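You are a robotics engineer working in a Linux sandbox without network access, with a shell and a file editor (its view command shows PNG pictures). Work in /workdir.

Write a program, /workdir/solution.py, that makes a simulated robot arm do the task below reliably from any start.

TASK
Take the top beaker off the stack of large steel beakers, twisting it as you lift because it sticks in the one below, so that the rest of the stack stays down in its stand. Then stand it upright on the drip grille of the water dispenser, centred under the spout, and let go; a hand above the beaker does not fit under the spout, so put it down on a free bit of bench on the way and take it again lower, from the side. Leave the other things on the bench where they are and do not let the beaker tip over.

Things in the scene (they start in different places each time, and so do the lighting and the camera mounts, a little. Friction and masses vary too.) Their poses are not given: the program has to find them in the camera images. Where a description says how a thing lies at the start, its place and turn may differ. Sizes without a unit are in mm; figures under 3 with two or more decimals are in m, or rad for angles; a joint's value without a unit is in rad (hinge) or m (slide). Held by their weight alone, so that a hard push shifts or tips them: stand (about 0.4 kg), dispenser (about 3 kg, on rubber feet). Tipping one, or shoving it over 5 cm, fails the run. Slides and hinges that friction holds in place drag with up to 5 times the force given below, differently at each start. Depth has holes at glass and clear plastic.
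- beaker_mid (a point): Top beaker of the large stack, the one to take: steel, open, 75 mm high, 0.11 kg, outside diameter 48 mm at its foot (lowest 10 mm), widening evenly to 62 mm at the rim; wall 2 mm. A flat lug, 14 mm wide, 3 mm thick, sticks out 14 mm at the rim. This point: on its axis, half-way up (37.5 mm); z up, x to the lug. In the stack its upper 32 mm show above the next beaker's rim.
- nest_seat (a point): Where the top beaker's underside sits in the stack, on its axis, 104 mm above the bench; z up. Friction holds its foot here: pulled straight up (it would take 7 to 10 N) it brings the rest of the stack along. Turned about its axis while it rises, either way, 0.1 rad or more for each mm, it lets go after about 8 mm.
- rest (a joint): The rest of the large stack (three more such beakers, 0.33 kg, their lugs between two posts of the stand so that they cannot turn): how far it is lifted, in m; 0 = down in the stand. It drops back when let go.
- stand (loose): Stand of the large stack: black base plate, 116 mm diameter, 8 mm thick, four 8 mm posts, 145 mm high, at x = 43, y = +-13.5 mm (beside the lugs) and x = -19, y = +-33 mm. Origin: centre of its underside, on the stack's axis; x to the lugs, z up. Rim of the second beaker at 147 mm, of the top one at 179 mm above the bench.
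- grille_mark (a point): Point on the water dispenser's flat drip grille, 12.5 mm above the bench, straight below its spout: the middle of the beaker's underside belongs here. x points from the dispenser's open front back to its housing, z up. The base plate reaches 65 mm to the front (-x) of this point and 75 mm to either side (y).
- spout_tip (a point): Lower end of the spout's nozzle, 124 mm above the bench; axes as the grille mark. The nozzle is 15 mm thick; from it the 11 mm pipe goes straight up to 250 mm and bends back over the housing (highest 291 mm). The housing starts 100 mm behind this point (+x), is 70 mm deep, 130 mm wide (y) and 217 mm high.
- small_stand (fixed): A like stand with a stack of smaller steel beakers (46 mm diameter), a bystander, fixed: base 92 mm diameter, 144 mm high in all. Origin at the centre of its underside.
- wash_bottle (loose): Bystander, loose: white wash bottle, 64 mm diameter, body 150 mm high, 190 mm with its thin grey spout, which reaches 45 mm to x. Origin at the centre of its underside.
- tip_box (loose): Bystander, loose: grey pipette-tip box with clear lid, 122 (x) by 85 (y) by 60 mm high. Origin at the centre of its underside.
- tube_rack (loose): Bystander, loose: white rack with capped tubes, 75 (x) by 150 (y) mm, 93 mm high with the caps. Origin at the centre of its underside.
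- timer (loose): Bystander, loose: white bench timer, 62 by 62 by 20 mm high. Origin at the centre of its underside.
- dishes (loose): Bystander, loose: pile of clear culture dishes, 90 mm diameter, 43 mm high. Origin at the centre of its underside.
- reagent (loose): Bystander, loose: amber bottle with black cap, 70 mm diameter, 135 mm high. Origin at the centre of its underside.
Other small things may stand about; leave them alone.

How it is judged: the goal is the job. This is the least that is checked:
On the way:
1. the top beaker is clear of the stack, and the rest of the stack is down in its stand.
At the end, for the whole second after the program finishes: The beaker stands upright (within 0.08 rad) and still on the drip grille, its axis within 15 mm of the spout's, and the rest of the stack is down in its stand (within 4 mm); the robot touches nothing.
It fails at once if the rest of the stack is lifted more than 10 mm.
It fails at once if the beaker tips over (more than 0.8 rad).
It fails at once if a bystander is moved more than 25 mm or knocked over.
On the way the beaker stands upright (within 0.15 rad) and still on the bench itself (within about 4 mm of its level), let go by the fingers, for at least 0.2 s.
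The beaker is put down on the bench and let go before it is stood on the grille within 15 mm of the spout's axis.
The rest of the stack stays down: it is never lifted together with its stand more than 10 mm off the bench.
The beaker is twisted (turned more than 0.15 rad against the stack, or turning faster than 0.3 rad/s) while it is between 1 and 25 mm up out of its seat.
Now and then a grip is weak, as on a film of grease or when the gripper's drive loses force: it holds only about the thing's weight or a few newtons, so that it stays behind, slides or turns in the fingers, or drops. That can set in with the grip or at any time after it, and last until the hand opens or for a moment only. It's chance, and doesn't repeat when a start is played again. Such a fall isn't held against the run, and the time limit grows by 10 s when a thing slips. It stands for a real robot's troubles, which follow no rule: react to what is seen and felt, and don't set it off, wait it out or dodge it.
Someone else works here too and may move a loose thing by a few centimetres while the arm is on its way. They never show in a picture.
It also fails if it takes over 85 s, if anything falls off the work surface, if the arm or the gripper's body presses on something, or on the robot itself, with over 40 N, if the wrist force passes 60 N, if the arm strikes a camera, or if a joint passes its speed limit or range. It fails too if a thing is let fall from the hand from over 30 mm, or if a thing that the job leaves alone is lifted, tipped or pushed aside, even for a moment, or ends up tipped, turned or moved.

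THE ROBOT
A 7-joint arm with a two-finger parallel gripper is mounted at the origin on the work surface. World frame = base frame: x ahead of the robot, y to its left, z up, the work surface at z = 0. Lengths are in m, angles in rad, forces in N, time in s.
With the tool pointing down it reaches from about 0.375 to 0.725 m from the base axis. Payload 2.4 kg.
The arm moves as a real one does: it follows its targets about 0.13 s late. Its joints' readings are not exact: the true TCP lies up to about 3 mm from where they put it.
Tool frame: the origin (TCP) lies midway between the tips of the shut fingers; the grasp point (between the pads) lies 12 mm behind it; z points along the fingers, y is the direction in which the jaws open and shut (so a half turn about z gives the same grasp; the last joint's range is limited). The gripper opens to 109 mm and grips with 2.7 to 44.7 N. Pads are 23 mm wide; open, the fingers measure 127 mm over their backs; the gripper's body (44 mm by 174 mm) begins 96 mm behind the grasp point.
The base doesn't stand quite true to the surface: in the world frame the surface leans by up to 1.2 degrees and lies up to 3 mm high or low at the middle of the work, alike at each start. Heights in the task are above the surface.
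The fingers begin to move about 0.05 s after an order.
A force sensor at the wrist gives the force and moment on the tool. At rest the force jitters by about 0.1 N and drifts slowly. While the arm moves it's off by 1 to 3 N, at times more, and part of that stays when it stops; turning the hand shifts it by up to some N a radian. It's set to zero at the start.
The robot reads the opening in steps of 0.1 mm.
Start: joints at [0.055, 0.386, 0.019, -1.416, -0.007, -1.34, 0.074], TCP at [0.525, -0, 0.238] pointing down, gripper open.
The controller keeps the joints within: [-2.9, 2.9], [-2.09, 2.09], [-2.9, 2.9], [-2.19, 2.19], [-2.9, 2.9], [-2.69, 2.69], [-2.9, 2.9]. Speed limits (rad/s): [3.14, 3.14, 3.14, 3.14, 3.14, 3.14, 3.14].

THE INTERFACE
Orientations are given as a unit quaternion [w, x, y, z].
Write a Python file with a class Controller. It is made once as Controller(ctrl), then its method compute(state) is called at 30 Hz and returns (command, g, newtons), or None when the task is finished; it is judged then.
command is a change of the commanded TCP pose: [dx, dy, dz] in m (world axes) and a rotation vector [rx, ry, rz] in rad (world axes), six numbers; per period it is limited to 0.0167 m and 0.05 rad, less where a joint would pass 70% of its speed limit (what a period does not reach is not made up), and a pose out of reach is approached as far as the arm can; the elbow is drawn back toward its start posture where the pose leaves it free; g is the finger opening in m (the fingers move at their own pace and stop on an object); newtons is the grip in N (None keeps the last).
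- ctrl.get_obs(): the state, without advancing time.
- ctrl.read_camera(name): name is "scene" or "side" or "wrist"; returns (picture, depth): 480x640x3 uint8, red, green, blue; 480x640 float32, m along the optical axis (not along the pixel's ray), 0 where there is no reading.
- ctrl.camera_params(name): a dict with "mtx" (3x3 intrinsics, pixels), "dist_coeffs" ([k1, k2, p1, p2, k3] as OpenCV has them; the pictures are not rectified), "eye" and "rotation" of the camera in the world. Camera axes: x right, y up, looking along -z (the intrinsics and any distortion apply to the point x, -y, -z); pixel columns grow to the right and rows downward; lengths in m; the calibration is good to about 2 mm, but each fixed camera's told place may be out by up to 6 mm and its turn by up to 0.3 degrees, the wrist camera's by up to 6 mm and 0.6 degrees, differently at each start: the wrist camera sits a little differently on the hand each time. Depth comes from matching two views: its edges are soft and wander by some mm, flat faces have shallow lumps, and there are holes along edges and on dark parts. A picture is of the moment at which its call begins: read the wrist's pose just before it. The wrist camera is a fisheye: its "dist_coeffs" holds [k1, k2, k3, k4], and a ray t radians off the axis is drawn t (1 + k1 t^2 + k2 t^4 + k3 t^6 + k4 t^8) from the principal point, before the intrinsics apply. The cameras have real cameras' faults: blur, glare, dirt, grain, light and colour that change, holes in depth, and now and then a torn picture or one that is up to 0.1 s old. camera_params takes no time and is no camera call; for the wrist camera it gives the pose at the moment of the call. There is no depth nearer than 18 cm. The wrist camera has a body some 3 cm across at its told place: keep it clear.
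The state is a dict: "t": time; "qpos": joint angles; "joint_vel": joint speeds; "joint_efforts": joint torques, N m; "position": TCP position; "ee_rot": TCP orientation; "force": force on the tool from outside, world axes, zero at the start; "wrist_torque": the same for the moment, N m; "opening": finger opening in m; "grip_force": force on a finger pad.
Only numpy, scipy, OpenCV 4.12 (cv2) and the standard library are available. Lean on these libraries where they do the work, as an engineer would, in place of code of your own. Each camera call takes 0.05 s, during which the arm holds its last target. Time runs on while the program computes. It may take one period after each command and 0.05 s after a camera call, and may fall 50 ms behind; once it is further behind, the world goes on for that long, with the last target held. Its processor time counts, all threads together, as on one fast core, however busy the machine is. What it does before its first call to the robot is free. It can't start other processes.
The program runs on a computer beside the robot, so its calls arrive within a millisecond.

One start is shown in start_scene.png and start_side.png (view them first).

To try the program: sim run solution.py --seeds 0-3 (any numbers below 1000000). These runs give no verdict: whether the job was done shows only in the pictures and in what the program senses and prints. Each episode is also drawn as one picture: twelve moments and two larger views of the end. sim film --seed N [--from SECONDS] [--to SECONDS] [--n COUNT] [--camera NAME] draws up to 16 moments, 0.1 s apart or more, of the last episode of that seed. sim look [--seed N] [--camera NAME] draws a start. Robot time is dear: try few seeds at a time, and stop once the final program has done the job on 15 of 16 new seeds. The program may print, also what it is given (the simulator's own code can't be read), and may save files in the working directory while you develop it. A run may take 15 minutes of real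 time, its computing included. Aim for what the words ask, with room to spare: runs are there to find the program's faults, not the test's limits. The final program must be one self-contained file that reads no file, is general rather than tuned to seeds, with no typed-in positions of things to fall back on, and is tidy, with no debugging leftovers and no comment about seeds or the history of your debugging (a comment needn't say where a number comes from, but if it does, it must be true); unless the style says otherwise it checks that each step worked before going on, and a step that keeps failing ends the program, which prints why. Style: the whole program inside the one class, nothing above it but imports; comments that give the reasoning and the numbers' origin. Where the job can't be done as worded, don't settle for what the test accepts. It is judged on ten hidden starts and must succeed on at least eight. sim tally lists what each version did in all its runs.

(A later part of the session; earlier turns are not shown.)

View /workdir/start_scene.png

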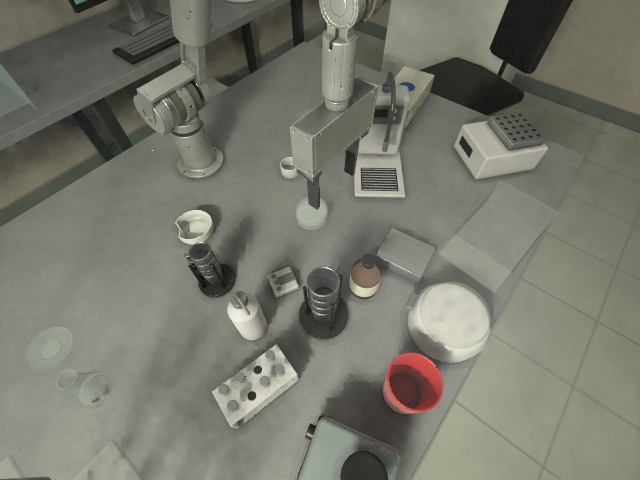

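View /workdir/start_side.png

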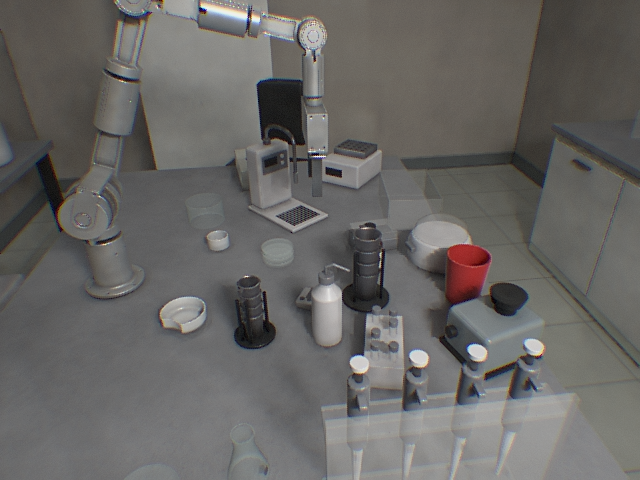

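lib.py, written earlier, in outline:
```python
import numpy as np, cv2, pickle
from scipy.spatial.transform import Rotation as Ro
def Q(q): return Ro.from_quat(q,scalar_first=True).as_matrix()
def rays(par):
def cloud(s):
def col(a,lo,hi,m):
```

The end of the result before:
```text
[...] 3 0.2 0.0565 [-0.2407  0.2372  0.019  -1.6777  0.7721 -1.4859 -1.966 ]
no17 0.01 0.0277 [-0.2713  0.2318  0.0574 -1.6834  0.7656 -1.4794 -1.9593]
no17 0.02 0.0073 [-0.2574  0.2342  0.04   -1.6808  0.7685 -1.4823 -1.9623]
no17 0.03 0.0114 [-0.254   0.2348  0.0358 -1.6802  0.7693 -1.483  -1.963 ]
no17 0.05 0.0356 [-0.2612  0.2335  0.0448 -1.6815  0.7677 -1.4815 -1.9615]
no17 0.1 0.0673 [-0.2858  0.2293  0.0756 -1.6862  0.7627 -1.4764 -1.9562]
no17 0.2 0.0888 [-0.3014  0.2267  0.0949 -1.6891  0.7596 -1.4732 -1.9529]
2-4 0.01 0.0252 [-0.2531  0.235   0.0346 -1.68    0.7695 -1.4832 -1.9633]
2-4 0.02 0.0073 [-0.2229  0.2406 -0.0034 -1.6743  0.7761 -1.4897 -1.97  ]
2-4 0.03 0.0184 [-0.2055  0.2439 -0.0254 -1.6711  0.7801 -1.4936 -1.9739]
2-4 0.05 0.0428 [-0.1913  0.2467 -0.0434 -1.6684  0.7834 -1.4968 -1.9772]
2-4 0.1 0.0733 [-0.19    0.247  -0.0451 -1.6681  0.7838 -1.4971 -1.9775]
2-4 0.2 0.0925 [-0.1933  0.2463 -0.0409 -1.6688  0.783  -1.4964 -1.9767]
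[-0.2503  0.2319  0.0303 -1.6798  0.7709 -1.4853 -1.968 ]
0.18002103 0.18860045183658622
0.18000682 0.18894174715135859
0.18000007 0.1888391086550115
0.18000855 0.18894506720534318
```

```bash
cd /workdir; cat > solution.py <<'E'
import cv2
import numpy as np
from types import SimpleNamespace
from scipy import ndimage
from scipy.optimize import least_squares
from scipy.spatial.transform import Rotation


class Controller:
    """Twists the top beaker off the stack, stands it on the bench, takes it from the side and
    stands it under the dispenser's spout.

    All work is done in a bench frame (z = height above the measured bench). A hand pose is
    (x, y, z, yaw, tilt) of the grasp point: yaw is the heading of the hand's camera side, tilt
    swings the fingers from straight down toward that heading, so the jaws always open level.
    The steps are generators that yield one arm command per period.
    """

    class Retry(Exception):
        """A step did not work: look where the beaker is now and go on from there."""

    class GiveUp(Exception):
        """The job cannot be finished."""

    # From the task's description.
    HEIGHT, FOOT_R, RIM_R, WALL = 0.075, 0.024, 0.031, 0.002
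    TAPER = 0.007 / 0.065                # radius gained per height above the 10 mm foot
    SEAT, GRILLE = 0.104, 0.0125         # underside in the stack; top of the grille
    TIP = 0.012                          # grasp point to TCP
    # Link lengths and the wrist's sideways offset, fitted to joint and TCP readings.
    SHOULDER, UPPER, FORE, HAND, WRIST_OFFSET = 0.2257, 0.4677, 0.356, 0.3385, 0.0361
    LIMITS = np.array([2.9, 2.09, 2.19, 2.9, 2.69, 2.9])     # all joints but the third

    TOP_HOLD = 0.065     # grasp point above the underside: tips 22 mm down the 32 mm that show
    SIDE_HOLD = 0.040    # pads touch above the centre of mass, so the beaker hangs upright
    TILTS = (1.15, 1.0, 0.85)            # side grips, flattest first
    CARRY = 0.028        # underside on the way in: 15 mm over the grille, rim 21 mm under the nozzle
    BACK = 0.085         # stand-off from which a beaker is beyond the camera's 18 cm blind range
    TWIST, RISE = 2.6, 0.015             # 0.17 rad/mm for 15 mm; 0.1 rad/mm for 8 mm is needed
    MARGIN = 0.012       # least planned gap to any obstacle
    WIDE = 0.109
    DT = 1 / 30
    # The map covers everything the hand can reach in front of the robot.
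    CELL, LAYER, CORNER, SHAPE = 0.006, 0.01, np.array([0.1, -0.6]), (135, 200)

    def __init__(self, ctrl):
        self.ctrl = ctrl
        self.opening, self.newtons = self.WIDE, 40.0
        self.bench_R, self.bench_p = np.eye(3), np.zeros(3)
        self.camera_shift = np.zeros(3)              # wrist camera's mounting error, tool axes
        self.cells = self.CORNER + self.CELL * np.moveaxis(np.indices(self.SHAPE), 0, -1)
        self.heights = np.full(self.SHAPE, 0.2)      # unseen space counts as taken
        self.hold = None                             # grasp point above a held beaker's underside
        self.rays = {name: self.pixel_rays(name) for name in ("scene", "side", "wrist")}
        self.job = self.run()

    def compute(self, state):
        self.state = state
        try:
            return next(self.job), self.opening, self.newtons
        except StopIteration:
            return None
        except self.GiveUp as why:
            print(f"Giving up at {state['t']:.1f} s: {why}")
            return None

    # ------------------------------------------------------------------ the job

    def run(self):
        yield from self.survey()
        failures = 0
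        while True:
            try:
                if self.beaker.place == "stack":
                    yield from self.unstack()
                    yield from self.put_on_bench()
                elif self.delivered():
                    return
                else:
                    yield from self.deliver()
            except self.Retry as why:
                failures += 1
                print(f"{self.state['t']:.1f} s: {why}")
                yield from self.let_go()
                if failures > 5:
                    raise self.GiveUp(f"too many failed tries, the last: {why}")
                yield from self.recover()

    def survey(self):
        """Find bench, stack and dispenser, map the clutter and calibrate the wrist camera."""
        yield from self.wait(0.1)
        self.find_bench()
        self.aim = self.measured()
        for _ in range(4):
            views = self.look()
            self.dispenser = self.find_dispenser(views)
            self.beaker = self.find_beaker(views, self.SEAT)
            if self.dispenser is not None and self.beaker is not None:
                break
            # The hand may hide them: raise it, which also changes the wrist camera's view.
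            yield from self.move(self.aim + [0, -0.03, 0.04, 0, 0])
            yield from self.wait(0.3)
        else:
            raise self.GiveUp("cannot find the " + ("stack" if self.beaker is None else "dispenser"))
        self.update_map(views)

        # The bench before the dispenser is hidden from the fixed cameras by the taller things.
        front = self.dispenser[:2] - 0.2 * self.heading(self.dispenser[2])
        front *= np.clip(np.hypot(*front), 0.42, 0.6) / np.hypot(*front)
        yield from self.move(np.r_[front, 0.29, self.azimuth(front) + 1.1, 0])
        yield from self.wait(0.3)
        self.update_map(self.look())

        # A mounting error turns with the hand, so two views of the stack from well apart give it.
        for side in (1, -1, 1):
            seen = []
            for turn in (1.2 * side, -1.2 * side):
                yaw = self.azimuth(self.beaker.xy) + turn
                yield from self.move(np.r_[self.beaker.xy, 0.24, yaw, 0])
                yield from self.wait(0.3)
                views = self.look()
                self.update_map(views)
                self.beaker = self.find_beaker(views, self.SEAT)
                if self.beaker is None:
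                    raise self.GiveUp("lost sight of the stack")
                seen.append((self.beaker.xy, self.orientation(self.aim)[:2, :2]))
            shift = np.linalg.solve(seen[0][1] - seen[1][1], seen[1][0] - seen[0][0])
            # More than the told 6 mm allow means the stack was moved between the views.
            if np.hypot(*shift) < 0.009:
                self.camera_shift[:2] = shift
                return
        raise self.GiveUp("the views of the stack keep disagreeing")

    def unstack(self):
        """Grip the top beaker, screw it up out of its seat and lift it clear of the stack."""
        turn = yield from self.grip_from_above(self.TWIST)
        start = self.beaker.base
        yield from self.move(self.aim + [0, 0, self.RISE, turn, 0], watch=self.gripping())
        yield from self.wait(0.25)
        # Pull straight only once the beaker is seen to have followed the hand out of its seat.
        base = self.held_base()
        if base is None or base < start + self.RISE - 0.005:
            raise self.Retry("the beaker slid in the fingers during the twist")
        # The next rim is 43 mm above the seat.
        clear = np.r_[self.aim[:2], self.SEAT + 0.043 + 0.025 + self.hold, self.aim[3:]]
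        yield from self.move(clear, speed=0.1, watch=self.gripping())

    def put_on_bench(self):
        """Carry the beaker, held from above, to a free spot from which it can be delivered."""
        for _ in range(3):
            yield from self.wait(0.2)
            self.refresh(self.look())
            base = self.held_base()
            if base is None or base < self.aim[2] - self.hold - 0.008:
                raise self.Retry("the beaker is sliding out of the fingers")
            path = self.plan_put_down()
            yield from self.follow(path, speed=0.2, watch=self.gripping())
            yield from self.wait(0.2)
            self.refresh(self.look())
            if self.elbow_room()[self.index(self.aim[:2])] > 0.04:
                break
        else:
            raise self.GiveUp("the chosen spot on the bench keeps being taken")
        yield from self.set_down(0.0)
        yield from self.let_go()

    def deliver(self):
        """Take the standing beaker from the side and stand it under the spout."""
        yaw, tilt, yaw_in = yield from self.face_beaker()
        if yaw is None:
            yield from self.grip_from_above(0.0)
            yield from self.move(self.aim + [0, 0, 0.03, 0, 0], speed=0.1, watch=self.gripping())
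            yield from self.put_on_bench()
            return
        grip = np.r_[self.beaker.xy, self.beaker.base + self.SIDE_HOLD, yaw, tilt]
        yield from self.move(grip, speed=0.1, watch=self.bump(6.0))
        yield from self.settle()
        yield from self.close(self.SIDE_HOLD, 0.052, 0.061)
        watch = self.gripping()
        yield from self.move(np.r_[grip[:2], self.CARRY + self.hold, yaw, tilt], speed=0.06, watch=watch)

        # The dispenser may be moved at any time: go in only when a fresh look agrees with the
        # last one, and look again before lowering.
        for _ in range(5):
            spout = self.dispenser[:2]
            if np.linalg.norm(self.aim[:2] - spout) > 0.05:
                gate = self.gate(yaw_in, tilt)
                path = self.route(gate)
                if path is None:
                    raise self.Retry("the way to the dispenser is blocked")
                yield from self.follow(path, speed=0.15, watch=watch)
                yield from self.wait(0.3, watch)
                self.refresh(self.look())
                if np.linalg.norm(self.dispenser[:2] - spout) > 0.012:
                    yaw_in = self.best_entry(tilt, self.aim[3])[0]
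                    if yaw_in is None:
                        raise self.Retry("the dispenser was moved out of reach of this grip")
                    continue
            yield from self.move(np.r_[self.dispenser[:2], self.aim[2:]], speed=0.08, watch=watch)
            yield from self.settle(watch)
            self.track_dispenser(self.look())
            if np.linalg.norm(self.dispenser[:2] - self.aim[:2]) < 0.005:
                break
        else:
            raise self.Retry("the dispenser does not stay in one place")
        yield from self.set_down(self.GRILLE)
        yield from self.let_go()
        yield from self.recover()

    def delivered(self):
        """8 mm leaves room for the measuring error within the 15 mm asked for."""
        off = np.linalg.norm(self.beaker.xy - self.dispenser[:2])
        if self.beaker.place == "grille" and off < 0.008:
            print(f"Done: the beaker stands on the grille, {1000 * off:.1f} mm from the spout's axis")
            return True
        return False

    def recover(self):
        """With the hand empty, look where the beaker stands now."""
        for _ in range(3):
            yield from self.wait(0.3)
            views = self.look()
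            self.refresh(views)
            found = self.find_beaker(views, self.SEAT) or self.find_beaker(views, 0.0, self.beaker.xy)
            if found is not None:
                self.beaker = found
                return
            yield from self.move(self.backed(self.aim, 0.03))
        raise self.GiveUp("cannot see the beaker standing anywhere near; it may have fallen over")

    # ------------------------------------------------------------------ gripping and letting go

    def grip_from_above(self, twist):
        """Grip the rim with the jaws square to the lug; returns the twist with the sign that the
        last joint has room for."""
        self.opening = 0.095
        for _ in range(5):
            b = self.beaker
            ahead = self.azimuth(b.xy)
            options = [(abs(yaw - self.aim[3]) + abs(yaw + turn - ahead - 1.0), yaw, turn)
                       for yaw in b.lug + np.pi * np.arange(-2, 3) for turn in (twist, -twist)
                       if max(abs(yaw - ahead), abs(yaw + turn - ahead)) < 2.7]
            _, yaw, turn = min(options)
            hover = np.r_[b.xy, b.base + self.HEIGHT + 0.02 + self.TIP, yaw, 0]
            if np.linalg.norm(hover[:2] - self.aim[:2]) < 0.015:
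                yield from self.move(hover)
            else:
                self.build_field(b)
                yield from self.follow(self.route(hover) or self.over_the_top(hover))
            yield from self.settle()
            self.beaker = self.sight_beaker()
            askew = abs(np.sin(self.beaker.lug - yaw))
            if np.linalg.norm(self.beaker.xy - b.xy) > 0.008 or askew > 0.4:
                continue
            b = self.beaker
            yield from self.move(np.r_[b.xy, b.base + self.TOP_HOLD, yaw, 0], speed=0.08, watch=self.bump(6.0))
            yield from self.settle()
            # The inside of the beaker is still in view: make sure it has stayed where it was.
            inside = self.fit_cone(self.view("wrist"), b.xy, b.base)
            if inside is None or np.linalg.norm(inside - b.xy) > 0.004:
                raise self.Retry("the beaker is not between the fingers")
            yield from self.close(self.TOP_HOLD, 0.058, 0.066)
            self.floor_seen = self.floor_height()
            return turn
        raise self.Retry("the beaker does not stay in one place")

    def face_beaker(self):
        """Bring the open hand to the stand-off of a side grip and look at the beaker from there.
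        Returns yaw, tilt and the yaw at the dispenser, or Nones if no side grip fits here."""
        self.opening = self.WIDE
        for _ in range(4):
            b = self.beaker
            self.build_field(b)
            plan = self.plan_side_grip(b)
            if plan is None:
                if b.place == "grille":
                    raise self.GiveUp("no room for the hand at the dispenser")
                return None, None, None
            path, yaw_in = plan
            yield from self.follow(path)
            yield from self.settle()
            self.beaker = self.sight_beaker()
            if np.linalg.norm(self.beaker.xy - b.xy) < 0.012:
                return self.aim[3], self.aim[4], yaw_in
            self.refresh(self.look())
        raise self.Retry("the beaker does not stay in one place")

    def sight_beaker(self):
        b = self.beaker
        for _ in range(3):
            found = self.find_beaker([self.view("wrist")], self.SEAT if b.place == "stack" else 0.0, b.xy)
            if found is not None:
                return found
        raise self.Retry("the beaker is not where it was")

    def close(self, hold, least, most):
        self.opening = 0.0
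        yield from self.fingers_stop()
        if not least < self.state["opening"] < most:
            raise self.Retry(f"the fingers closed to {1000 * self.state['opening']:.0f} mm, not on the beaker")
        self.hold, self.width = hold, self.state["opening"]

    def fingers_stop(self):
        past = []
        while len(past) < 8 or (np.ptp(past[-5:]) > 0.00025 and len(past) < 75):
            past.append(self.state["opening"])
            yield np.zeros(6)

    def set_down(self, level):
        """Lower the beaker until the wrist feels the surface, at most 8 mm past where it should be."""
        pose = np.r_[self.aim[:2], level + self.hold + 0.010, self.aim[3:]]
        try:
            if self.aim[2] > pose[2]:
                yield from self.move(pose, speed=0.08, watch=self.bump(6.0))
            yield from self.wait(0.3)
            yield from self.move(self.aim - [0, 0, 0.018, 0, 0], speed=0.012, watch=self.bump(2.5))
        except self.Retry:
            pass                                     # the bump is the touch-down
        yield from self.wait(0.2)
        self.hold = None

    def let_go(self):
        """Stand the beaker down if it is still held, open, and draw back along the fingers."""
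        over_stack = self.beaker.place == "stack" and np.linalg.norm(self.aim[:2] - self.beaker.xy) < 0.015
        if self.hold is not None and self.state["opening"] > 0.045:
            if over_stack:
                yield from self.set_down(self.SEAT + 0.012)
            else:
                yield from self.set_down_nearby()
        if not over_stack:
            self.beaker = SimpleNamespace(xy=self.aim[:2].copy(), base=0.0, lug=self.aim[3], place="bench")
        self.hold = None
        self.opening = self.WIDE if self.aim[4] else 0.095
        yield from self.fingers_stop()
        yield from self.wait(0.2)
        yield from self.move(self.backed(self.aim, self.BACK if self.aim[4] else 0.05), speed=0.12, watch=lambda: None)

    def set_down_nearby(self):
        """Stand a slipping beaker on the nearest level place: free bench or the dispenser's plate."""
        # The cone narrows downward, so a side grip's opening tells how far it has slid.
        self.hold += np.clip((self.state["opening"] - self.width) / (2 * self.TAPER), 0, 0.02)
        local = self.dispenser_frame(self.cells, self.dispenser)
        on_plate = (np.abs(local) < [0.035, 0.045]).all(-1) & (self.aim[4] > 0)
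        level = (self.elbow_room() > (0.03 if self.aim[4] else 0.06)) | on_plate
        distance = np.where(level, np.linalg.norm(self.cells - self.aim[:2], axis=-1), np.inf)
        best = np.unravel_index(np.argmin(distance), self.SHAPE)
        if distance[best] > self.CELL:
            z = max(self.aim[2], self.CARRY + self.hold)
            path = [np.r_[xy, z, self.aim[3:]] for xy in (self.aim[:2], self.cells[best])]
            yield from self.follow(path, speed=0.08, watch=lambda: None)
        yield from self.set_down(self.GRILLE if on_plate[best] else 0.0)

    def gripping(self):
        """A watch for moves with the beaker in hand."""
        bump = self.bump(15.0)

        def watch():
            if abs(self.state["opening"] - self.width) > 0.0012:
                return "the beaker slipped in the fingers"
            return bump()
        return watch

    def bump(self, newtons):
        """A watch for contact. The sensor's offset wanders as the arm moves and turns, so the
        force is compared with its own mean over about the last second."""
        mean = np.array(self.state["force"], float)

        def watch():
            change = self.state["force"] - mean
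            mean[:] += 0.04 * change
            return "the hand touched something" if np.linalg.norm(change) > newtons else None
        return watch

    # ------------------------------------------------------------------ moving

    @staticmethod
    def heading(angle):
        return np.stack([np.cos(angle), np.sin(angle)], -1)

    @staticmethod
    def azimuth(xy):
        return np.arctan2(xy[..., 1], xy[..., 0])

    @staticmethod
    def orientation(pose):
        return Rotation.from_euler("ZY", pose[..., 3:] * [1, -1]).as_matrix() * [1, -1, -1]

    def backed(self, pose, distance):
        out = np.array(pose)
        out[..., :3] -= distance * self.orientation(out)[..., 2]
        return out

    def hand(self):
        """The grasp point and the tool's axes in the bench frame, as the joints read now."""
        obs = self.ctrl.get_obs()
        R = self.bench_R.T @ Rotation.from_quat(obs["ee_rot"], scalar_first=True).as_matrix()
        return self.bench_R.T @ (obs["position"] - self.bench_p) - self.TIP * R[:, 2], R

    def measured(self):
        point, R = self.hand()
        return np.r_[point, self.azimuth(R[:2, 0]), 0.0]

    def command(self, p0, R0, p1, R1):
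        step = p1 + self.TIP * R1[:, 2] - p0 - self.TIP * R0[:, 2]
        return np.r_[self.bench_R @ step, self.bench_R @ Rotation.from_matrix(R1 @ R0.T).as_rotvec()]

    def step_to(self, pose):
        old, self.aim = self.aim, pose
        return self.command(old[:3], self.orientation(old), pose[:3], self.orientation(pose))

    def move(self, goal, speed=0.25, watch=None):
        """A straight move with 0.3 s ramps; 1.3 rad/s stays under the 0.05 rad a period allows."""
        watch = watch or self.bump(15.0)
        trail = [self.aim]
        change = goal - self.aim
        cruise = max(np.linalg.norm(change[:3]) / speed, np.linalg.norm(change[3:]) / 1.3)
        if cruise < 0.003:
            return
        count = int((cruise + 0.3) / self.DT) + 1
        middle = np.arange(count) + 0.5
        pace = np.minimum(np.minimum(middle, count - middle) * self.DT, 0.3)
        for share in np.cumsum(pace) / pace.sum():
            trail.append(trail[0] + share * change)
            yield self.step_to(trail[-1])
            trouble = watch()
            if trouble:
                # The arm runs four periods behind its target: take those back.
                for pose in trail[-2:-6:-1]:
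                    yield self.step_to(pose)
                raise self.Retry(trouble)

    def follow(self, path, **how):
        for pose in path:
            yield from self.move(pose, **how)

    def wait(self, seconds, watch=None):
        for _ in range(round(seconds / self.DT)):
            yield np.zeros(6)
            trouble = watch and watch()
            if trouble:
                raise self.Retry(trouble)

    def settle(self, watch=None):
        """Come to rest and trim away the millimetre or two by which the arm stops short."""
        yield from self.wait(0.3, watch)
        yield self.command(*self.hand(), self.aim[:3], self.orientation(self.aim))
        yield from self.wait(0.3, watch)

    # ------------------------------------------------------------------ planning

    def arm(self, poses):
        """Elbow and forearm end for each pose, and whether the joints allow it. The controller
        draws joint 3 back to about zero, which leaves a six-joint arm with a closed solution;
        the wrist's sideways offset is found by iteration."""
        R = self.orientation(poses)
        wrist = poses[:, :3] - (self.HAND - self.TIP) * R[:, :, 2] - [0, 0, self.SHOULDER]
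        end = wrist
        for _ in range(4):
            q1, reach = self.azimuth(end), np.linalg.norm(end, axis=1)
            cosine = (reach ** 2 - self.UPPER ** 2 - self.FORE ** 2) / (2 * self.UPPER * self.FORE)
            q4 = np.arccos(np.clip(cosine, -1, 1))
            q2 = np.arccos(end[:, 2] / reach) - np.arctan2(self.FORE * np.sin(q4), self.UPPER + self.FORE * np.cos(q4))
            fore = Rotation.from_euler("ZY", np.c_[q1, q2 + q4]).as_matrix()
            M = fore.transpose(0, 2, 1) @ R
            q5, q6 = np.arctan2(M[:, 1, 2], M[:, 0, 2]), np.arccos(np.clip(M[:, 2, 2], -1, 1))
            q7 = np.arctan2(-M[:, 2, 1], M[:, 2, 0])
            end = wrist + self.WRIST_OFFSET * (fore[:, :, 1] * np.cos(q5)[:, None] - fore[:, :, 0] * np.sin(q5)[:, None])
        allowed = (np.abs(np.c_[q1, q2, q4, q5, q6, q7]) < self.LIMITS - 0.1).all(1)
        allowed &= (q4 > 0.4) & (q6 > 0.45)          # away from the stretched elbow and wrist
        end = end + [0, 0, self.SHOULDER]
        return end - self.FORE * fore[:, :, 2], end, allowed

    def spheres(self, poses, opening, hold):
        """Centres and radii of spheres that cover hand, camera, forearm and a held beaker.
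        Sizes that the task does not give were read off depth pictures of the arm."""
        parts = [(0, side * (opening / 2 + 0.004), z, 0.012) for side in (-1, 1) for z in np.arange(0.002, -0.1, -0.02)]
        parts += [(0, y, z, 0.031) for y in np.linspace(-0.068, 0.068, 5) for z in (-0.113, -0.143, -0.173)]
        parts += [(0.067, 0.007, -0.165, 0.024), (0, 0, 0.012 - self.HAND, 0.06)]
        parts += [(0, 0, z, 0.031) for z in (-0.21, -0.24, -0.27)]
        parts = np.array(parts)
        centres = [poses[:, None, :3] + parts[:, :3] @ self.orientation(poses).transpose(0, 2, 1)]
        elbow, end, allowed = self.arm(poses)
        centres.append(end[:, None] + np.linspace(0, 0.8, 6)[:, None] * (elbow - end)[:, None])
        radii = [parts[:, 3], np.full(6, 0.048)]
        if hold is not None:
            beaker = [(x, y, 0.013, 0.014) for x in (-0.011, 0.011) for y in (-0.011, 0.011)]
            beaker = np.array(beaker + [(0, 0, 0.035, 0.03), (0, 0, 0.062, 0.042)])
            centres.append(poses[:, None, :3] + beaker[:, :3] - [0, 0, hold])
            radii.append(beaker[:, 3])
        return np.concatenate(centres, 1), np.concatenate(radii), allowed

    def gap(self, poses, hold=None):
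        """The least gap to the mapped obstacles for each pose; -1 where the arm cannot go."""
        centres, radii, allowed = self.spheres(poses, self.WIDE if hold is None else 0.062, hold)
        index = (centres - np.r_[self.CORNER, 0]) / [self.CELL, self.CELL, self.LAYER]
        distance = ndimage.map_coordinates(self.field, np.moveaxis(index, -1, 0), order=1, cval=1.0)
        return np.where(allowed, (distance - radii).min(1), -1.0)

    def path_gap(self, path, hold):
        legs = [np.linspace(a, b, int(np.abs((b - a) / [0.012, 0.012, 0.012, 0.06, 0.06]).max()) + 2)
                for a, b in zip(path, path[1:])]
        return self.gap(np.vstack(legs), hold).min()

    def route(self, goal, start=None, hold="now"):
        """The lowest up-across-down path that keeps its distance, or None."""
        start = self.aim if start is None else start
        hold = self.hold if hold == "now" else hold
        ends = self.gap(np.array([start, goal]), hold)
        if ends[1] < 0:
            return None
        # Ask for a generous gap first; an end that is already tighter excuses that much.
        for wanted, climbs in ((0.025, (0, 0.02, 0.04, 0.07)), (self.MARGIN, (0, 0.02, 0.04, 0.07, 0.1, 0.14, 0.18, 0.22))):
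            for climb in climbs:
                z = max(start[2], goal[2]) + climb
                path = [start, np.r_[start[:2], z, start[3:]], np.r_[goal[:2], z, goal[3:]], goal]
                if self.path_gap(path, hold) >= min(wanted, ends.min() - 0.002):
                    return path[1:]
        return None

    def over_the_top(self, goal):
        """With the hand pointing down, 0.26 m is above everything but the dispenser."""
        return [np.r_[self.aim[:2], 0.26, self.aim[3:]], np.r_[goal[:2], 0.26, goal[3:]], goal]

    def gate(self, yaw, tilt):
        """Where the beaker waits before it goes in: its lug is then 4 cm short of the pipe."""
        return np.r_[self.dispenser[:2] - 0.09 * self.heading(yaw), self.CARRY + self.SIDE_HOLD, yaw, tilt]

    def side_gap(self, grips):
        """The gap of the open hand over the whole approach to each side grip."""
        return np.min([self.gap(self.backed(grips, d)) for d in (0, self.BACK / 2, self.BACK)], 0)

    @staticmethod
    def tightness(gap):
        """A cost, in metres of extra travel, for gaps under 35 mm."""
        return 12 * np.maximum(0.035 - gap, 0)

    def best_entry(self, tilt, prefer):
        """The best heading on which to enter the dispenser with this tilt, and its cost."""
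        askew = np.arange(-1.4, 1.41, 0.1)
        yaws = self.dispenser[2] + askew
        gates = np.array([self.gate(yaw, tilt) for yaw in yaws])
        grips = gates.copy()
        grips[:, :3] = np.r_[self.dispenser[:2], self.GRILLE + self.SIDE_HOLD]
        gap = np.min([self.side_gap(grips), self.gap(gates, self.SIDE_HOLD)], 0)
        cost = np.where(gap > self.MARGIN, self.tightness(gap) + 0.08 * askew ** 2 + 0.02 * np.abs(yaws - prefer), np.inf)
        best = np.argmin(cost)
        return (yaws[best] if np.isfinite(cost[best]) else None), cost[best]

    def side_grips(self, spots, base):
        """All side grips at these spots that leave room both there and at the dispenser, cheapest
        first, each with the heading at the dispenser."""
        rows = []
        for rank, tilt in enumerate(self.TILTS):
            yaw_in, entry_cost = self.best_entry(tilt, self.dispenser[2])
            if yaw_in is None:
                continue
            turns = np.arange(-2.4, 1.3, 0.3 if len(spots) > 1 else 0.1)
            grips = np.array([(*xy, base + self.SIDE_HOLD, yaw_in + turn, tilt) for xy in spots for turn in turns])
            grips = grips[self.gap(grips) > self.MARGIN]
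            if len(grips):
                gap = self.side_gap(grips)
                cost = (entry_cost + 0.07 * rank + self.tightness(gap) + 0.08 * np.abs(grips[:, 3] - yaw_in)
                        + np.linalg.norm(grips[:, :2] - self.gate(yaw_in, tilt)[:2], axis=1))
                rows.append(np.c_[grips, np.full(len(grips), yaw_in), cost][gap > self.MARGIN])
        rows = np.vstack(rows) if rows else np.zeros((0, 7))
        return rows[np.argsort(rows[:, 6])]

    def deliverable(self, grip, yaw_in):
        lifted = np.r_[grip[:2], self.CARRY + self.SIDE_HOLD, grip[3:]]
        return self.route(self.gate(yaw_in, grip[4]), lifted, self.SIDE_HOLD) is not None

    def plan_put_down(self):
        """The path to just above the best spot. The hand arrives with the side grip's heading,
        which leaves the lug pointing along it, out of the fingers' way."""
        room = self.elbow_room()
        near = np.linalg.norm(self.cells - self.dispenser[:2], axis=-1)
        spots = self.cells[::3, ::3][((room > 0.055) & (near < 0.4) & (near > 0.13))[::3, ::3]]
        reach = np.linalg.norm(spots, axis=1)
        spots = spots[(reach > 0.38) & (reach < 0.7)]
        rows = self.side_grips(spots, 0.0) if len(spots) else np.zeros((0, 7))
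        downs = rows[:, :5].copy()
        downs[:, 2], downs[:, 4] = self.hold, 0.0
        if len(rows):
            gap = np.minimum(self.gap(downs), self.gap(downs + [0, 0, 0.05, 0, 0]))
            cost = rows[:, 6] + self.tightness(gap) + 3 * np.maximum(0.08 - room[self.index(rows[:, :2])], 0)
            for i in [i for i in np.argsort(cost) if gap[i] > self.MARGIN][:25]:
                path = self.route(downs[i] + [0, 0, 0.04, 0, 0])
                if path and self.deliverable(rows[i, :5], rows[i, 5]):
                    return path
        raise self.Retry("no free spot on the bench with room for the side grip")

    def plan_side_grip(self, beaker):
        """The path to the stand-off of the best side grip, and the heading at the dispenser."""
        rows = self.side_grips([beaker.xy], beaker.base)
        # A lug that points back and sideways would lie in the way of a finger.
        lug = np.abs((rows[:, 3] + np.pi - beaker.lug + np.pi) % (2 * np.pi) - np.pi)
        cost = rows[:, 6] + 0.2 * ((lug > 0.35) & (lug < 1.4)) + 0.05 * np.abs(rows[:, 3] - self.aim[3])
        stand_offs = [(self.backed(row[:5], self.BACK), row) for row in rows[np.argsort(cost)[:12]]
                      if beaker.place == "grille" or self.deliverable(row[:5], row[5])]
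        for goal, row in stand_offs:
            # The fingers stay above the beaker's rim until they are behind it.
            z = beaker.base + self.HEIGHT + 0.04
            if np.linalg.norm(goal[:3] - self.aim[:3]) < 0.05 and abs(goal[3] - self.aim[3]) < 0.35:
                z = goal[2]
            path = self.route(np.r_[goal[:2], max(z, goal[2]), goal[3:]])
            if path:
                return path + [goal], row[5]
        return None

    # ------------------------------------------------------------------ cameras

    def pixel_rays(self, name):
        """For each pixel the point at depth 1, in OpenCV's camera axes."""
        params = self.ctrl.camera_params(name)
        pixels = np.dstack(np.meshgrid(np.arange(640.0), np.arange(480.0))).reshape(-1, 1, 2)
        lens = cv2.fisheye if name == "wrist" else cv2
        xy = lens.undistortPoints(pixels, params["mtx"], params["dist_coeffs"]).reshape(480, 640, 2)
        rays = np.dstack([xy, np.ones((480, 640))]).astype(np.float32)
        rays[np.hypot(xy[..., 0], xy[..., 1]) > 3.0] = np.nan    # beyond 72 degrees depth is too coarse
        return rays

    def raw_view(self, name):
        params = self.ctrl.camera_params(name)
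        depth = self.ctrl.read_camera(name)[1]
        R = self.bench_R.T @ Rotation.from_quat(params["rotation"], scalar_first=True).as_matrix() * [1, -1, -1]
        eye = self.bench_R.T @ (params["eye"] - self.bench_p)
        if name == "wrist":
            eye = eye + self.hand()[1] @ self.camera_shift
        valid = (depth > 0) & (depth < 1.8) & np.isfinite(self.rays[name][..., 0])
        # Pixels on a jump in depth float between the two surfaces.
        jump = cv2.morphologyEx(depth, cv2.MORPH_GRADIENT, np.ones((3, 3), np.uint8))
        return SimpleNamespace(name=name, params=params, depth=depth, R=R, eye=eye, sharp=jump[valid] < 0.025,
                               local=self.rays[name][valid] * depth[valid][:, None])

    def bench_plane(self, view):
        """Slopes and height (at x = y = 0) of the bench in this view, or None."""
        points = view.local[::11] @ view.R.T + view.eye
        points = points[(np.abs(points - [0.48, 0, 0]) < [0.32, 0.45, 0.03]).all(1)]
        if len(points) < 300:
            return None
        A = np.c_[points[:, :2], np.ones(len(points))]
        plane = np.array([0, 0, np.median(points[:, 2])])
        for band in (0.012, 0.006, 0.004, 0.003):
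            keep = np.abs(A @ plane - points[:, 2]) < band
            plane = np.linalg.lstsq(A[keep], points[keep, 2], rcond=None)[0]
        return plane

    @staticmethod
    def plane_axes(plane):
        return Rotation.from_rotvec([plane[1], -plane[0], 0]).as_matrix()

    def find_bench(self):
        """Average the three cameras, whose errors are independent."""
        planes = [self.bench_plane(self.raw_view(name)) for name in self.rays]
        planes = [plane for plane in planes if plane is not None]
        if not planes:
            raise self.GiveUp("cannot see the bench")
        plane = np.mean(planes, 0)
        self.bench_R, self.bench_p = self.plane_axes(plane), np.array([0, 0, plane[2]])

    def view(self, name):
        """A point cloud levelled on the bench it shows, which removes the camera's error in
        height and lean."""
        view = self.raw_view(name)
        plane = self.bench_plane(view)
        if plane is not None and np.hypot(*plane[:2]) < 0.03:
            view.R = self.plane_axes(plane).T @ view.R
            view.eye[2] -= plane @ np.r_[view.eye[:2], 1]
        points = view.local @ view.R.T.astype(np.float32) + view.eye.astype(np.float32)
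        cell = (points[:, :2] - self.CORNER) / self.CELL
        keep = (cell > 0).all(1) & (cell < np.subtract(self.SHAPE, 1)).all(1) & (np.abs(points[:, 2] - 0.145) < 0.155)
        view.points, view.sharp = points[keep], view.sharp[keep]
        return view

    def look(self):
        return [self.view(name) for name in ("wrist", "scene", "side")]

    def index(self, points):
        cell = np.rint((points[..., :2] - self.CORNER) / self.CELL).astype(int)
        return tuple(np.moveaxis(np.clip(cell, 0, np.subtract(self.SHAPE, 1)), -1, 0))

    def occupancy(self, points, low, high):
        grid = np.zeros(self.SHAPE, np.float32)
        grid[self.index(points[(points[:, 2] > low) & (points[:, 2] < high)])] = 1
        return grid

    def kernel_cells(self, half):
        return self.CELL * (np.moveaxis(np.indices((2 * half + 1,) * 2), 0, -1) - half)

    # ------------------------------------------------------------------ finding the beaker

    def find_beaker(self, views, base, near=None):
        """The upright beaker whose underside is at about this height: a hollow ring of the rim's
        size with nothing tall on it, confirmed by fitting its cone."""
        points = np.vstack([view.points[view.sharp] for view in views if view.name != "side"])
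        rim = base + self.HEIGHT
        r = np.linalg.norm(self.kernel_cells(10), axis=-1)
        ring = (r > 0.024) & (r < 0.034)
        kernel = ring / ring.sum() - 1.0 * (r < 0.018) / (r < 0.018).sum() - 0.5 * (r > 0.048) / (r > 0.048).sum()
        score = cv2.filter2D(self.occupancy(points, rim - 0.022, rim + 0.015), -1, kernel)
        if near is not None:
            score[np.linalg.norm(self.cells - near, axis=-1) > 0.12] = 0
        for _ in range(4):
            best = np.unravel_index(np.argmax(score), self.SHAPE)
            if score[best] < 0.12:
                break
            score[np.linalg.norm(self.cells - self.cells[best], axis=-1) < 0.03] = 0
            for view in views[:2]:
                beaker = self.measure_beaker(view, self.cells[best], base)
                if beaker is not None:
                    return beaker
        return None

    def measure_beaker(self, view, xy, base):
        place = "stack" if base else "bench"
        if not base and (np.abs(self.dispenser_frame(xy, self.dispenser) - [0.02, 0]) < [0.085, 0.075]).all():
            base, place = self.GRILLE, "grille"
        xy = self.fit_cone(view, xy, base)
        if xy is None:
            return None
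        offset, z = view.points[:, :2] - xy, view.points[:, 2] - base - self.HEIGHT
        r = np.linalg.norm(offset, axis=1)
        wall = (r > 0.025) & (r < 0.035) & (z > -0.02) & (z < 0.028)
        sectors = np.floor(self.azimuth(offset[wall]) / (np.pi / 8))
        tops = [z[wall][sectors == s].max() for s in np.unique(sectors)]
        # The wall must end at the rim's height (a half-pulled beaker may sit 8 mm higher) all round.
        if len(tops) < 9 or not -0.009 < np.median(tops) < (0.014 if place == "stack" else 0.008):
            return None
        rim = np.median(tops)
        if place == "stack" and rim > 0.003:
            base += rim
        angles = self.azimuth(offset[(r > 0.036) & (r < 0.047) & (np.abs(z - rim) < 0.006)])
        lug = self.aim[3]
        if len(angles):
            alike = np.cos(angles[:, None] - angles) > np.cos(0.25)
            lug = self.azimuth(self.heading(angles[alike[np.argmax(alike.sum(1))]]).mean(0))
        return SimpleNamespace(xy=xy, base=base, lug=lug, place=place)

    def fit_cone(self, view, xy, base):
        """The axis of an upright beaker near xy, or None. A point lies on the outer wall if that
        faces the camera there, else on the inner one."""
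        height = view.points[:, 2] - base
        points = view.points[(height > 0.015) & (height < self.HEIGHT - 0.002)
                             & (np.linalg.norm(view.points[:, :2] - xy, axis=1) < 0.05)].astype(float)
        for scale in (0.004, 0.0015):
            offset = points[:, :2] - xy
            outer = (offset * (view.eye[:2] - points[:, :2])).sum(1) > self.TAPER * self.RIM_R * (view.eye[2] - base)
            # In the stack only the top 32 mm of the outer wall belong to this beaker.
            keep = ~outer | (points[:, 2] > base + 0.047) | (base < 0.05)
            if keep.sum() < 40:
                return None
            radius = (self.FOOT_R + self.TAPER * (points[:, 2] - base - 0.01) - self.WALL * ~outer)[keep]
            fit = least_squares(lambda c: np.linalg.norm(points[keep, :2] - c, axis=1) - radius, xy,
                                loss="cauchy", f_scale=scale)
            xy = fit.x
        return xy if np.mean(np.abs(fit.fun) < 0.003) > 0.6 else None

    def floor_height(self):
        """Height of the inside floor of a beaker held from above: the only part of it that is
        both in view and beyond the wrist camera's blind range."""
        for _ in range(3):
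            view = self.raw_view("wrist")
            points = view.local @ view.R.T + view.eye - self.hand()[0]
            z = points[(np.hypot(points[:, 0], points[:, 1]) < 0.015) & (np.abs(points[:, 2] + self.hold) < 0.035), 2]
            if len(z) > 40:
                return np.median(z)
        return None

    def held_base(self):
        """Where the held beaker's underside is now, allowing for any slide since it was gripped."""
        floor = self.floor_height()
        if floor is None or self.floor_seen is None:
            return None
        return self.aim[2] - self.hold + floor - self.floor_seen

    # ------------------------------------------------------------------ finding the dispenser

    @staticmethod
    def dispenser_frame(xy, pose):
        c, s = np.cos(pose[2]), np.sin(pose[2])
        return (xy - pose[:2]) @ np.array([[c, -s], [s, c]])

    @staticmethod
    def box_distance(local, x0, x1, half, rounding=0.0):
        d = np.abs(local - [(x0 + x1) / 2, 0]) - [(x1 - x0) / 2 - rounding, half - rounding]
        return np.linalg.norm(np.maximum(d, 0), axis=-1) + np.minimum(d.max(-1), 0) - rounding

    def find_dispenser(self, views, last=None):
        """(x, y, yaw) of the grille mark: a template of housing top, plate and the bare bench
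        round it gives a start for the fit."""
        points = np.vstack([view.points[view.sharp] for view in views])
        top, plate, bench = (self.occupancy(points, *band) for band in ((0.205, 0.225), (0.008, 0.018), (-0.01, 0.005)))
        best = (0.0, None)
        for yaw in np.arange(-np.pi, np.pi, 0.1) if last is None else last[2] + np.arange(-0.4, 0.41, 0.1):
            local = self.dispenser_frame(self.kernel_cells(32), np.array([0, 0, yaw]))
            housing = self.box_distance(local, 0.1, 0.17, 0.065) < 0
            deck = self.box_distance(local, -0.065, 0.1, 0.075) < 0
            rest = (self.box_distance(local, -0.065, 0.17, 0.075) < 0.018) & ~housing & ~deck
            score = (cv2.filter2D(top, -1, (1.0 * housing - 0.5 * (deck | rest)) / housing.sum())
                     + cv2.filter2D(plate - bench, -1, (1.0 * deck - 0.5 * rest) / deck.sum()))
            if last is not None:
                score[np.linalg.norm(self.cells - last[:2], axis=-1) > 0.1] = 0
            cell = np.unravel_index(np.argmax(score), self.SHAPE)
            if score[cell] > best[0]:
                best = (score[cell], np.r_[self.cells[cell], yaw])
        if best[0] < 0.5:
            return None
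        # The wrist camera is the calibrated one; from far away the scene camera sees more.
        close = np.linalg.norm(views[0].eye[:2] - best[1][:2]) < 0.35
        for view in views[:2] if close else views[1::-1]:
            pose = self.fit_dispenser(view, best[1])
            if pose is not None:
                return pose
        return None

    def fit_dispenser(self, view, pose):
        """Fit the housing's walls, the pipe and the plate's outline to one view."""
        points = view.points[np.linalg.norm(view.points[:, :2] - pose[:2], axis=1) < 0.22].astype(float)
        xy, z = points[:, :2], points[:, 2]

        def housing(p, at):
            return self.box_distance(self.dispenser_frame(at, p), 0.1, 0.17, 0.065, 0.012)

        def deck(p, at):
            return self.box_distance(self.dispenser_frame(at, p), -0.065, 0.3, 0.075)

        for band in (0.02, 0.008):
            edge = (np.abs(deck(pose, xy)) < band) & (self.dispenser_frame(xy, pose)[:, 0] < 0.09)
            walls = xy[(z > 0.03) & (z < 0.19) & (np.abs(housing(pose, xy)) < band)][::3]
            pipe = xy[(z > 0.128) & (z < 0.24) & (np.linalg.norm(xy - pose[:2], axis=1) < band + 0.006)]
            on, off = xy[edge & (np.abs(z - self.GRILLE) < 0.004)], xy[edge & (z < 0.004)]
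            if len(walls) < 60 or min(len(on), len(off)) < 20:
                return None
            # The pipe's seen half lies about 4 mm toward the camera from its axis.
            pipe = pipe + 0.004 * self.heading(self.azimuth(pose[:2] - view.eye[:2]))
            pose = least_squares(lambda p: np.concatenate([
                housing(p, walls), (pipe - p[:2]).ravel(), 2 * np.maximum(deck(p, on) + 0.002, 0),
                2 * np.minimum(deck(p, off) - 0.002, 0)]), pose, loss="soft_l1", f_scale=0.002, x_scale=[1, 1, 8]).x
        pose[2] = (pose[2] + np.pi / 2) % (2 * np.pi) - np.pi / 2
        return pose if np.median(np.abs(housing(pose, walls))) < 0.004 else None

    def track_dispenser(self, views):
        for _ in range(3):
            pose = self.find_dispenser(views, self.dispenser)
            if pose is not None:
                self.dispenser = pose
                return
            views = self.look()
        raise self.Retry("lost sight of the dispenser")

    # ------------------------------------------------------------------ the obstacle map

    def refresh(self, views):
        pose = self.find_dispenser(views, self.dispenser)
        if pose is not None:
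            self.dispenser = pose
        self.update_map(views)
        self.build_field()

    def sight_lines(self, view, points):
        """Which points the camera sees past, and which lie in a hole in its depth."""
        local = (points - view.eye) @ view.R
        xy = local[:, :2] / np.maximum(local[:, 2:], 1e-6)
        seen = np.hypot(*xy.T) < (3.0 if view.name == "wrist" else 1.3)
        xy[~seen] = 0
        K, lens = view.params["mtx"], view.params["dist_coeffs"]
        if view.name == "wrist":
            pixel = cv2.fisheye.distortPoints(xy[None], K, lens)
        else:
            pixel = cv2.projectPoints(np.c_[xy, np.ones(len(xy))], np.zeros(3), np.zeros(3), K, lens)[0]
        u, v = np.rint(pixel.reshape(-1, 2)).astype(int).T
        seen &= (u >= 0) & (u < 640) & (v >= 0) & (v < 480)
        depth = view.depth[v * seen, u * seen]
        # From about row 190 down, holes in the wrist picture are the hand and what it holds.
        hole = seen & (depth == 0) & ((v < 190) | (view.name != "wrist"))
        return seen & (depth > local[:, 2] + 0.002), hole

    def update_map(self, views):
        """Carve each cell's column from the bench upward until a camera sees through it. Clear
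        things give no depth, so they are never carved away and stay obstacles."""
        heights = np.zeros(self.SHAPE).ravel()
        cells, old = self.cells.reshape(-1, 2), self.heights.ravel()
        solid = np.arange(len(cells))
        for z in np.arange(0.008, 0.2, self.LAYER):
            holes = np.zeros(len(solid))
            for view in views:
                if len(solid):
                    free, hole = self.sight_lines(view, np.c_[cells[solid], np.full(len(solid), z)])
                    solid, holes = solid[~free], (holes + hole)[~free]
            solid = solid[(old[solid] >= z) | (holes >= 2)]
            heights[solid] = z
        # Lone cells are gaps in the depth, not things.
        self.heights = ndimage.grey_opening(heights.reshape(self.SHAPE), size=2)

        # Measured points add overhangs and things that were moved; the robot's own are left out.
        points = np.vstack([view.points[view.sharp & (view.points[:, 2] > 0.008)] for view in views[:2]])
        centres, radii, _ = self.spheres(self.aim[None], self.state["opening"], self.hold)
        points = points[(np.hypot(*points[:, :2].T) > 0.25) & (points[:, 2] < 0.23)]
        for centre, radius in zip(centres[0].astype(np.float32), radii):
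            if centre[2] - radius < 0.25:
                points = points[np.square(points - centre).sum(1) > (radius + 0.018) ** 2]
        np.maximum.at(self.heights, self.index(points), points[:, 2])

    def elbow_room(self):
        """Each cell's distance from anything that is not bare bench."""
        plate = self.box_distance(self.dispenser_frame(self.cells, self.dispenser), -0.065, 0.17, 0.075) < 0
        return ndimage.distance_transform_edt(np.pad((self.heights == 0) & ~plate, 1))[1:-1, 1:-1] * self.CELL

    def build_field(self, target=None):
        """Distance to the nearest obstacle, leaving out the beaker that is to be gripped. The
        dispenser is put in by its told sizes, as the space under its spout is free."""
        local = self.dispenser_frame(self.cells, self.dispenser)
        heights = np.where(self.box_distance(local, -0.065, 0.17, 0.075) < 0.008, 0, self.heights)
        heights[self.box_distance(local, 0.095, 0.17, 0.065) < 0.003] = 0.222
        if target is not None:
            heights[np.linalg.norm(self.cells - target.xy, axis=-1) < 0.052] = 0
        z = self.LAYER * np.arange(36)
        solid = (z < heights[..., None] + self.LAYER / 2) & (heights[..., None] > 0)
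        solid |= (np.linalg.norm(local, axis=-1) < 0.009)[..., None] & (z > 0.119) & (z < 0.28)
        solid |= (self.box_distance(local, 0.0, 0.14, 0.008) < 0)[..., None] & (z > 0.235) & (z < 0.295)
        self.field = ndimage.distance_transform_edt(~solid, sampling=(self.CELL, self.CELL, self.LAYER))
E
cat > wrap.py <<'E'


import pickle as _pk, time as _tm, os as _os
_Base = Controller
class _Rec:
    def __init__(s, c): s.c = c; s.shots = []
    def get_obs(s): return s.c.get_obs()
    def camera_params(s, n): return s.c.camera_params(n)
    def read_camera(s, n):
        o = s.c.get_obs(); p = s.c.camera_params(n); im, d = s.c.read_camera(n)
        s.shots.append(dict(name=n, obs=o, par=p, im=im, d=d, aim=getattr(s.o,'aim',None), hold=s.o.hold)); return im, d
class Controller(_Base):
    def __init__(s, c):
        np.set_printoptions(precision=4, suppress=True, linewidth=160)
        s.rec = _Rec(c); s.rec.o = s; s.log = []; s.maps = []; s.ev=[]; s.saved=False
        _Base.__init__(s, s.rec)
    def say(s, *a): s.ev.append('%.2f ' % s.ctrl.get_obs()['t'] + ' '.join(map(str, a)))
    def save(s):
        if s.saved: return
        s.saved=True
        n = len(_os.listdir('runs')); print('saved', n)
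        _pk.dump(dict(log=s.log, shots=s.rec.shots, maps=s.maps, ev=s.ev, bench=(s.bench_R, s.bench_p), shift=s.camera_shift), open(f'runs/r{n}.pkl', 'wb'))
    def compute(s, st):
        s.log.append(dict(st, aim=getattr(s, 'aim', None), hold=s.hold, g=s.opening))
        try: r = _Base.compute(s, st)
        except Exception:
            s.save(); raise
        if r is None: s.say('shift', s.camera_shift); s.save()
        elif len(s.log)%60==0 or st['t']>83:
            open('last_ev.txt','w').write('\n'.join(s.ev))
            if st['t']>83: s.save()
        return r
    def find_beaker(s, v, b, n=None):
        r = _Base.find_beaker(s, v, b, n); s.say('beaker', b, len(v), r and (r.xy, round(float(r.base),4), round(float(r.lug),2), r.place)); return r
    def find_dispenser(s, v, l=None):
        r = _Base.find_dispenser(s, v, l); s.say('disp', r); return r
    def floor_height(s):
        r = _Base.floor_height(s); s.say('floor', r); return r
    def update_map(s, v):
        _Base.update_map(s, v); s.maps.append((s.state['t'], s.heights.copy())); s.say('map')
    def move(s, goal, **k):
        s.say('move', goal, 'F', s.state['force'], 'op %.4f gf %.1f' % (s.state['opening'], s.state['grip_force']))
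        try: yield from _Base.move(s, goal, **k)
        except s.Retry as e:
            s.say('  stop', e, s.aim); raise
E
mkdir -p runs
cat > off.py <<'E'
from lib import *
import time, solution
class Fake:
    def __init__(s,sh): s.sh=sh; s.i=0
    def cur(s,n): return next(x for x in s.sh[s.i:] if x['name']==n)
    def get_obs(s): return s.sh[s.i]['obs']
    def camera_params(s,n): return s.cur(n)['par']
    def read_camera(s,n): x=s.cur(n); return x['im'],x['d']
def hm(h): return cv2.resize(col(h,0,.25,h>0)[::-1,::-1],None,fx=3,fy=3,interpolation=0)
if __name__=='__main__':
  out=[]
  for k in range(3):
    log,sh=pickle.load(open(f'data/p{k}.pkl','rb')); f=Fake(sh); c=solution.Controller(f); c.state=log[0]
    c.find_bench(); print(c.bench_R[:,2],c.bench_p); r=[]
    for i in (0,3,8):
        f.i=i; c.aim=c.measured(); t=time.process_time(); v=c.look(); t1=time.process_time()
        c.dispenser=c.find_dispenser(v); t2=time.process_time(); b=c.find_beaker(v,c.SEAT); t3=time.process_time(); c.update_map(v); t4=time.process_time()
        print(c.dispenser,b,np.diff([t,t1,t2,t3,t4])); r.append(hm(c.heights))
        print('   ',[c.fit_dispenser(x,c.dispenser.copy()) for x in v])
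    t=time.process_time(); c.build_field(); t1=time.process_time()
    c.aim=np.r_[b.xy,.237,1.0,0]; c.hold=.065; c.build_field(b); t2=time.process_time()
    print([c.best_entry(t,c.dispenser[2]) for t in c.TILTS]); print(c.plan_put_down()); print(t1-t,time.process_time()-t2)
    out.append(np.hstack(r))
  cv2.imwrite('m.png',np.vstack(out))
  l=log[-1]; 
E
OMP_NUM_THREADS=1 python3 off.py
```

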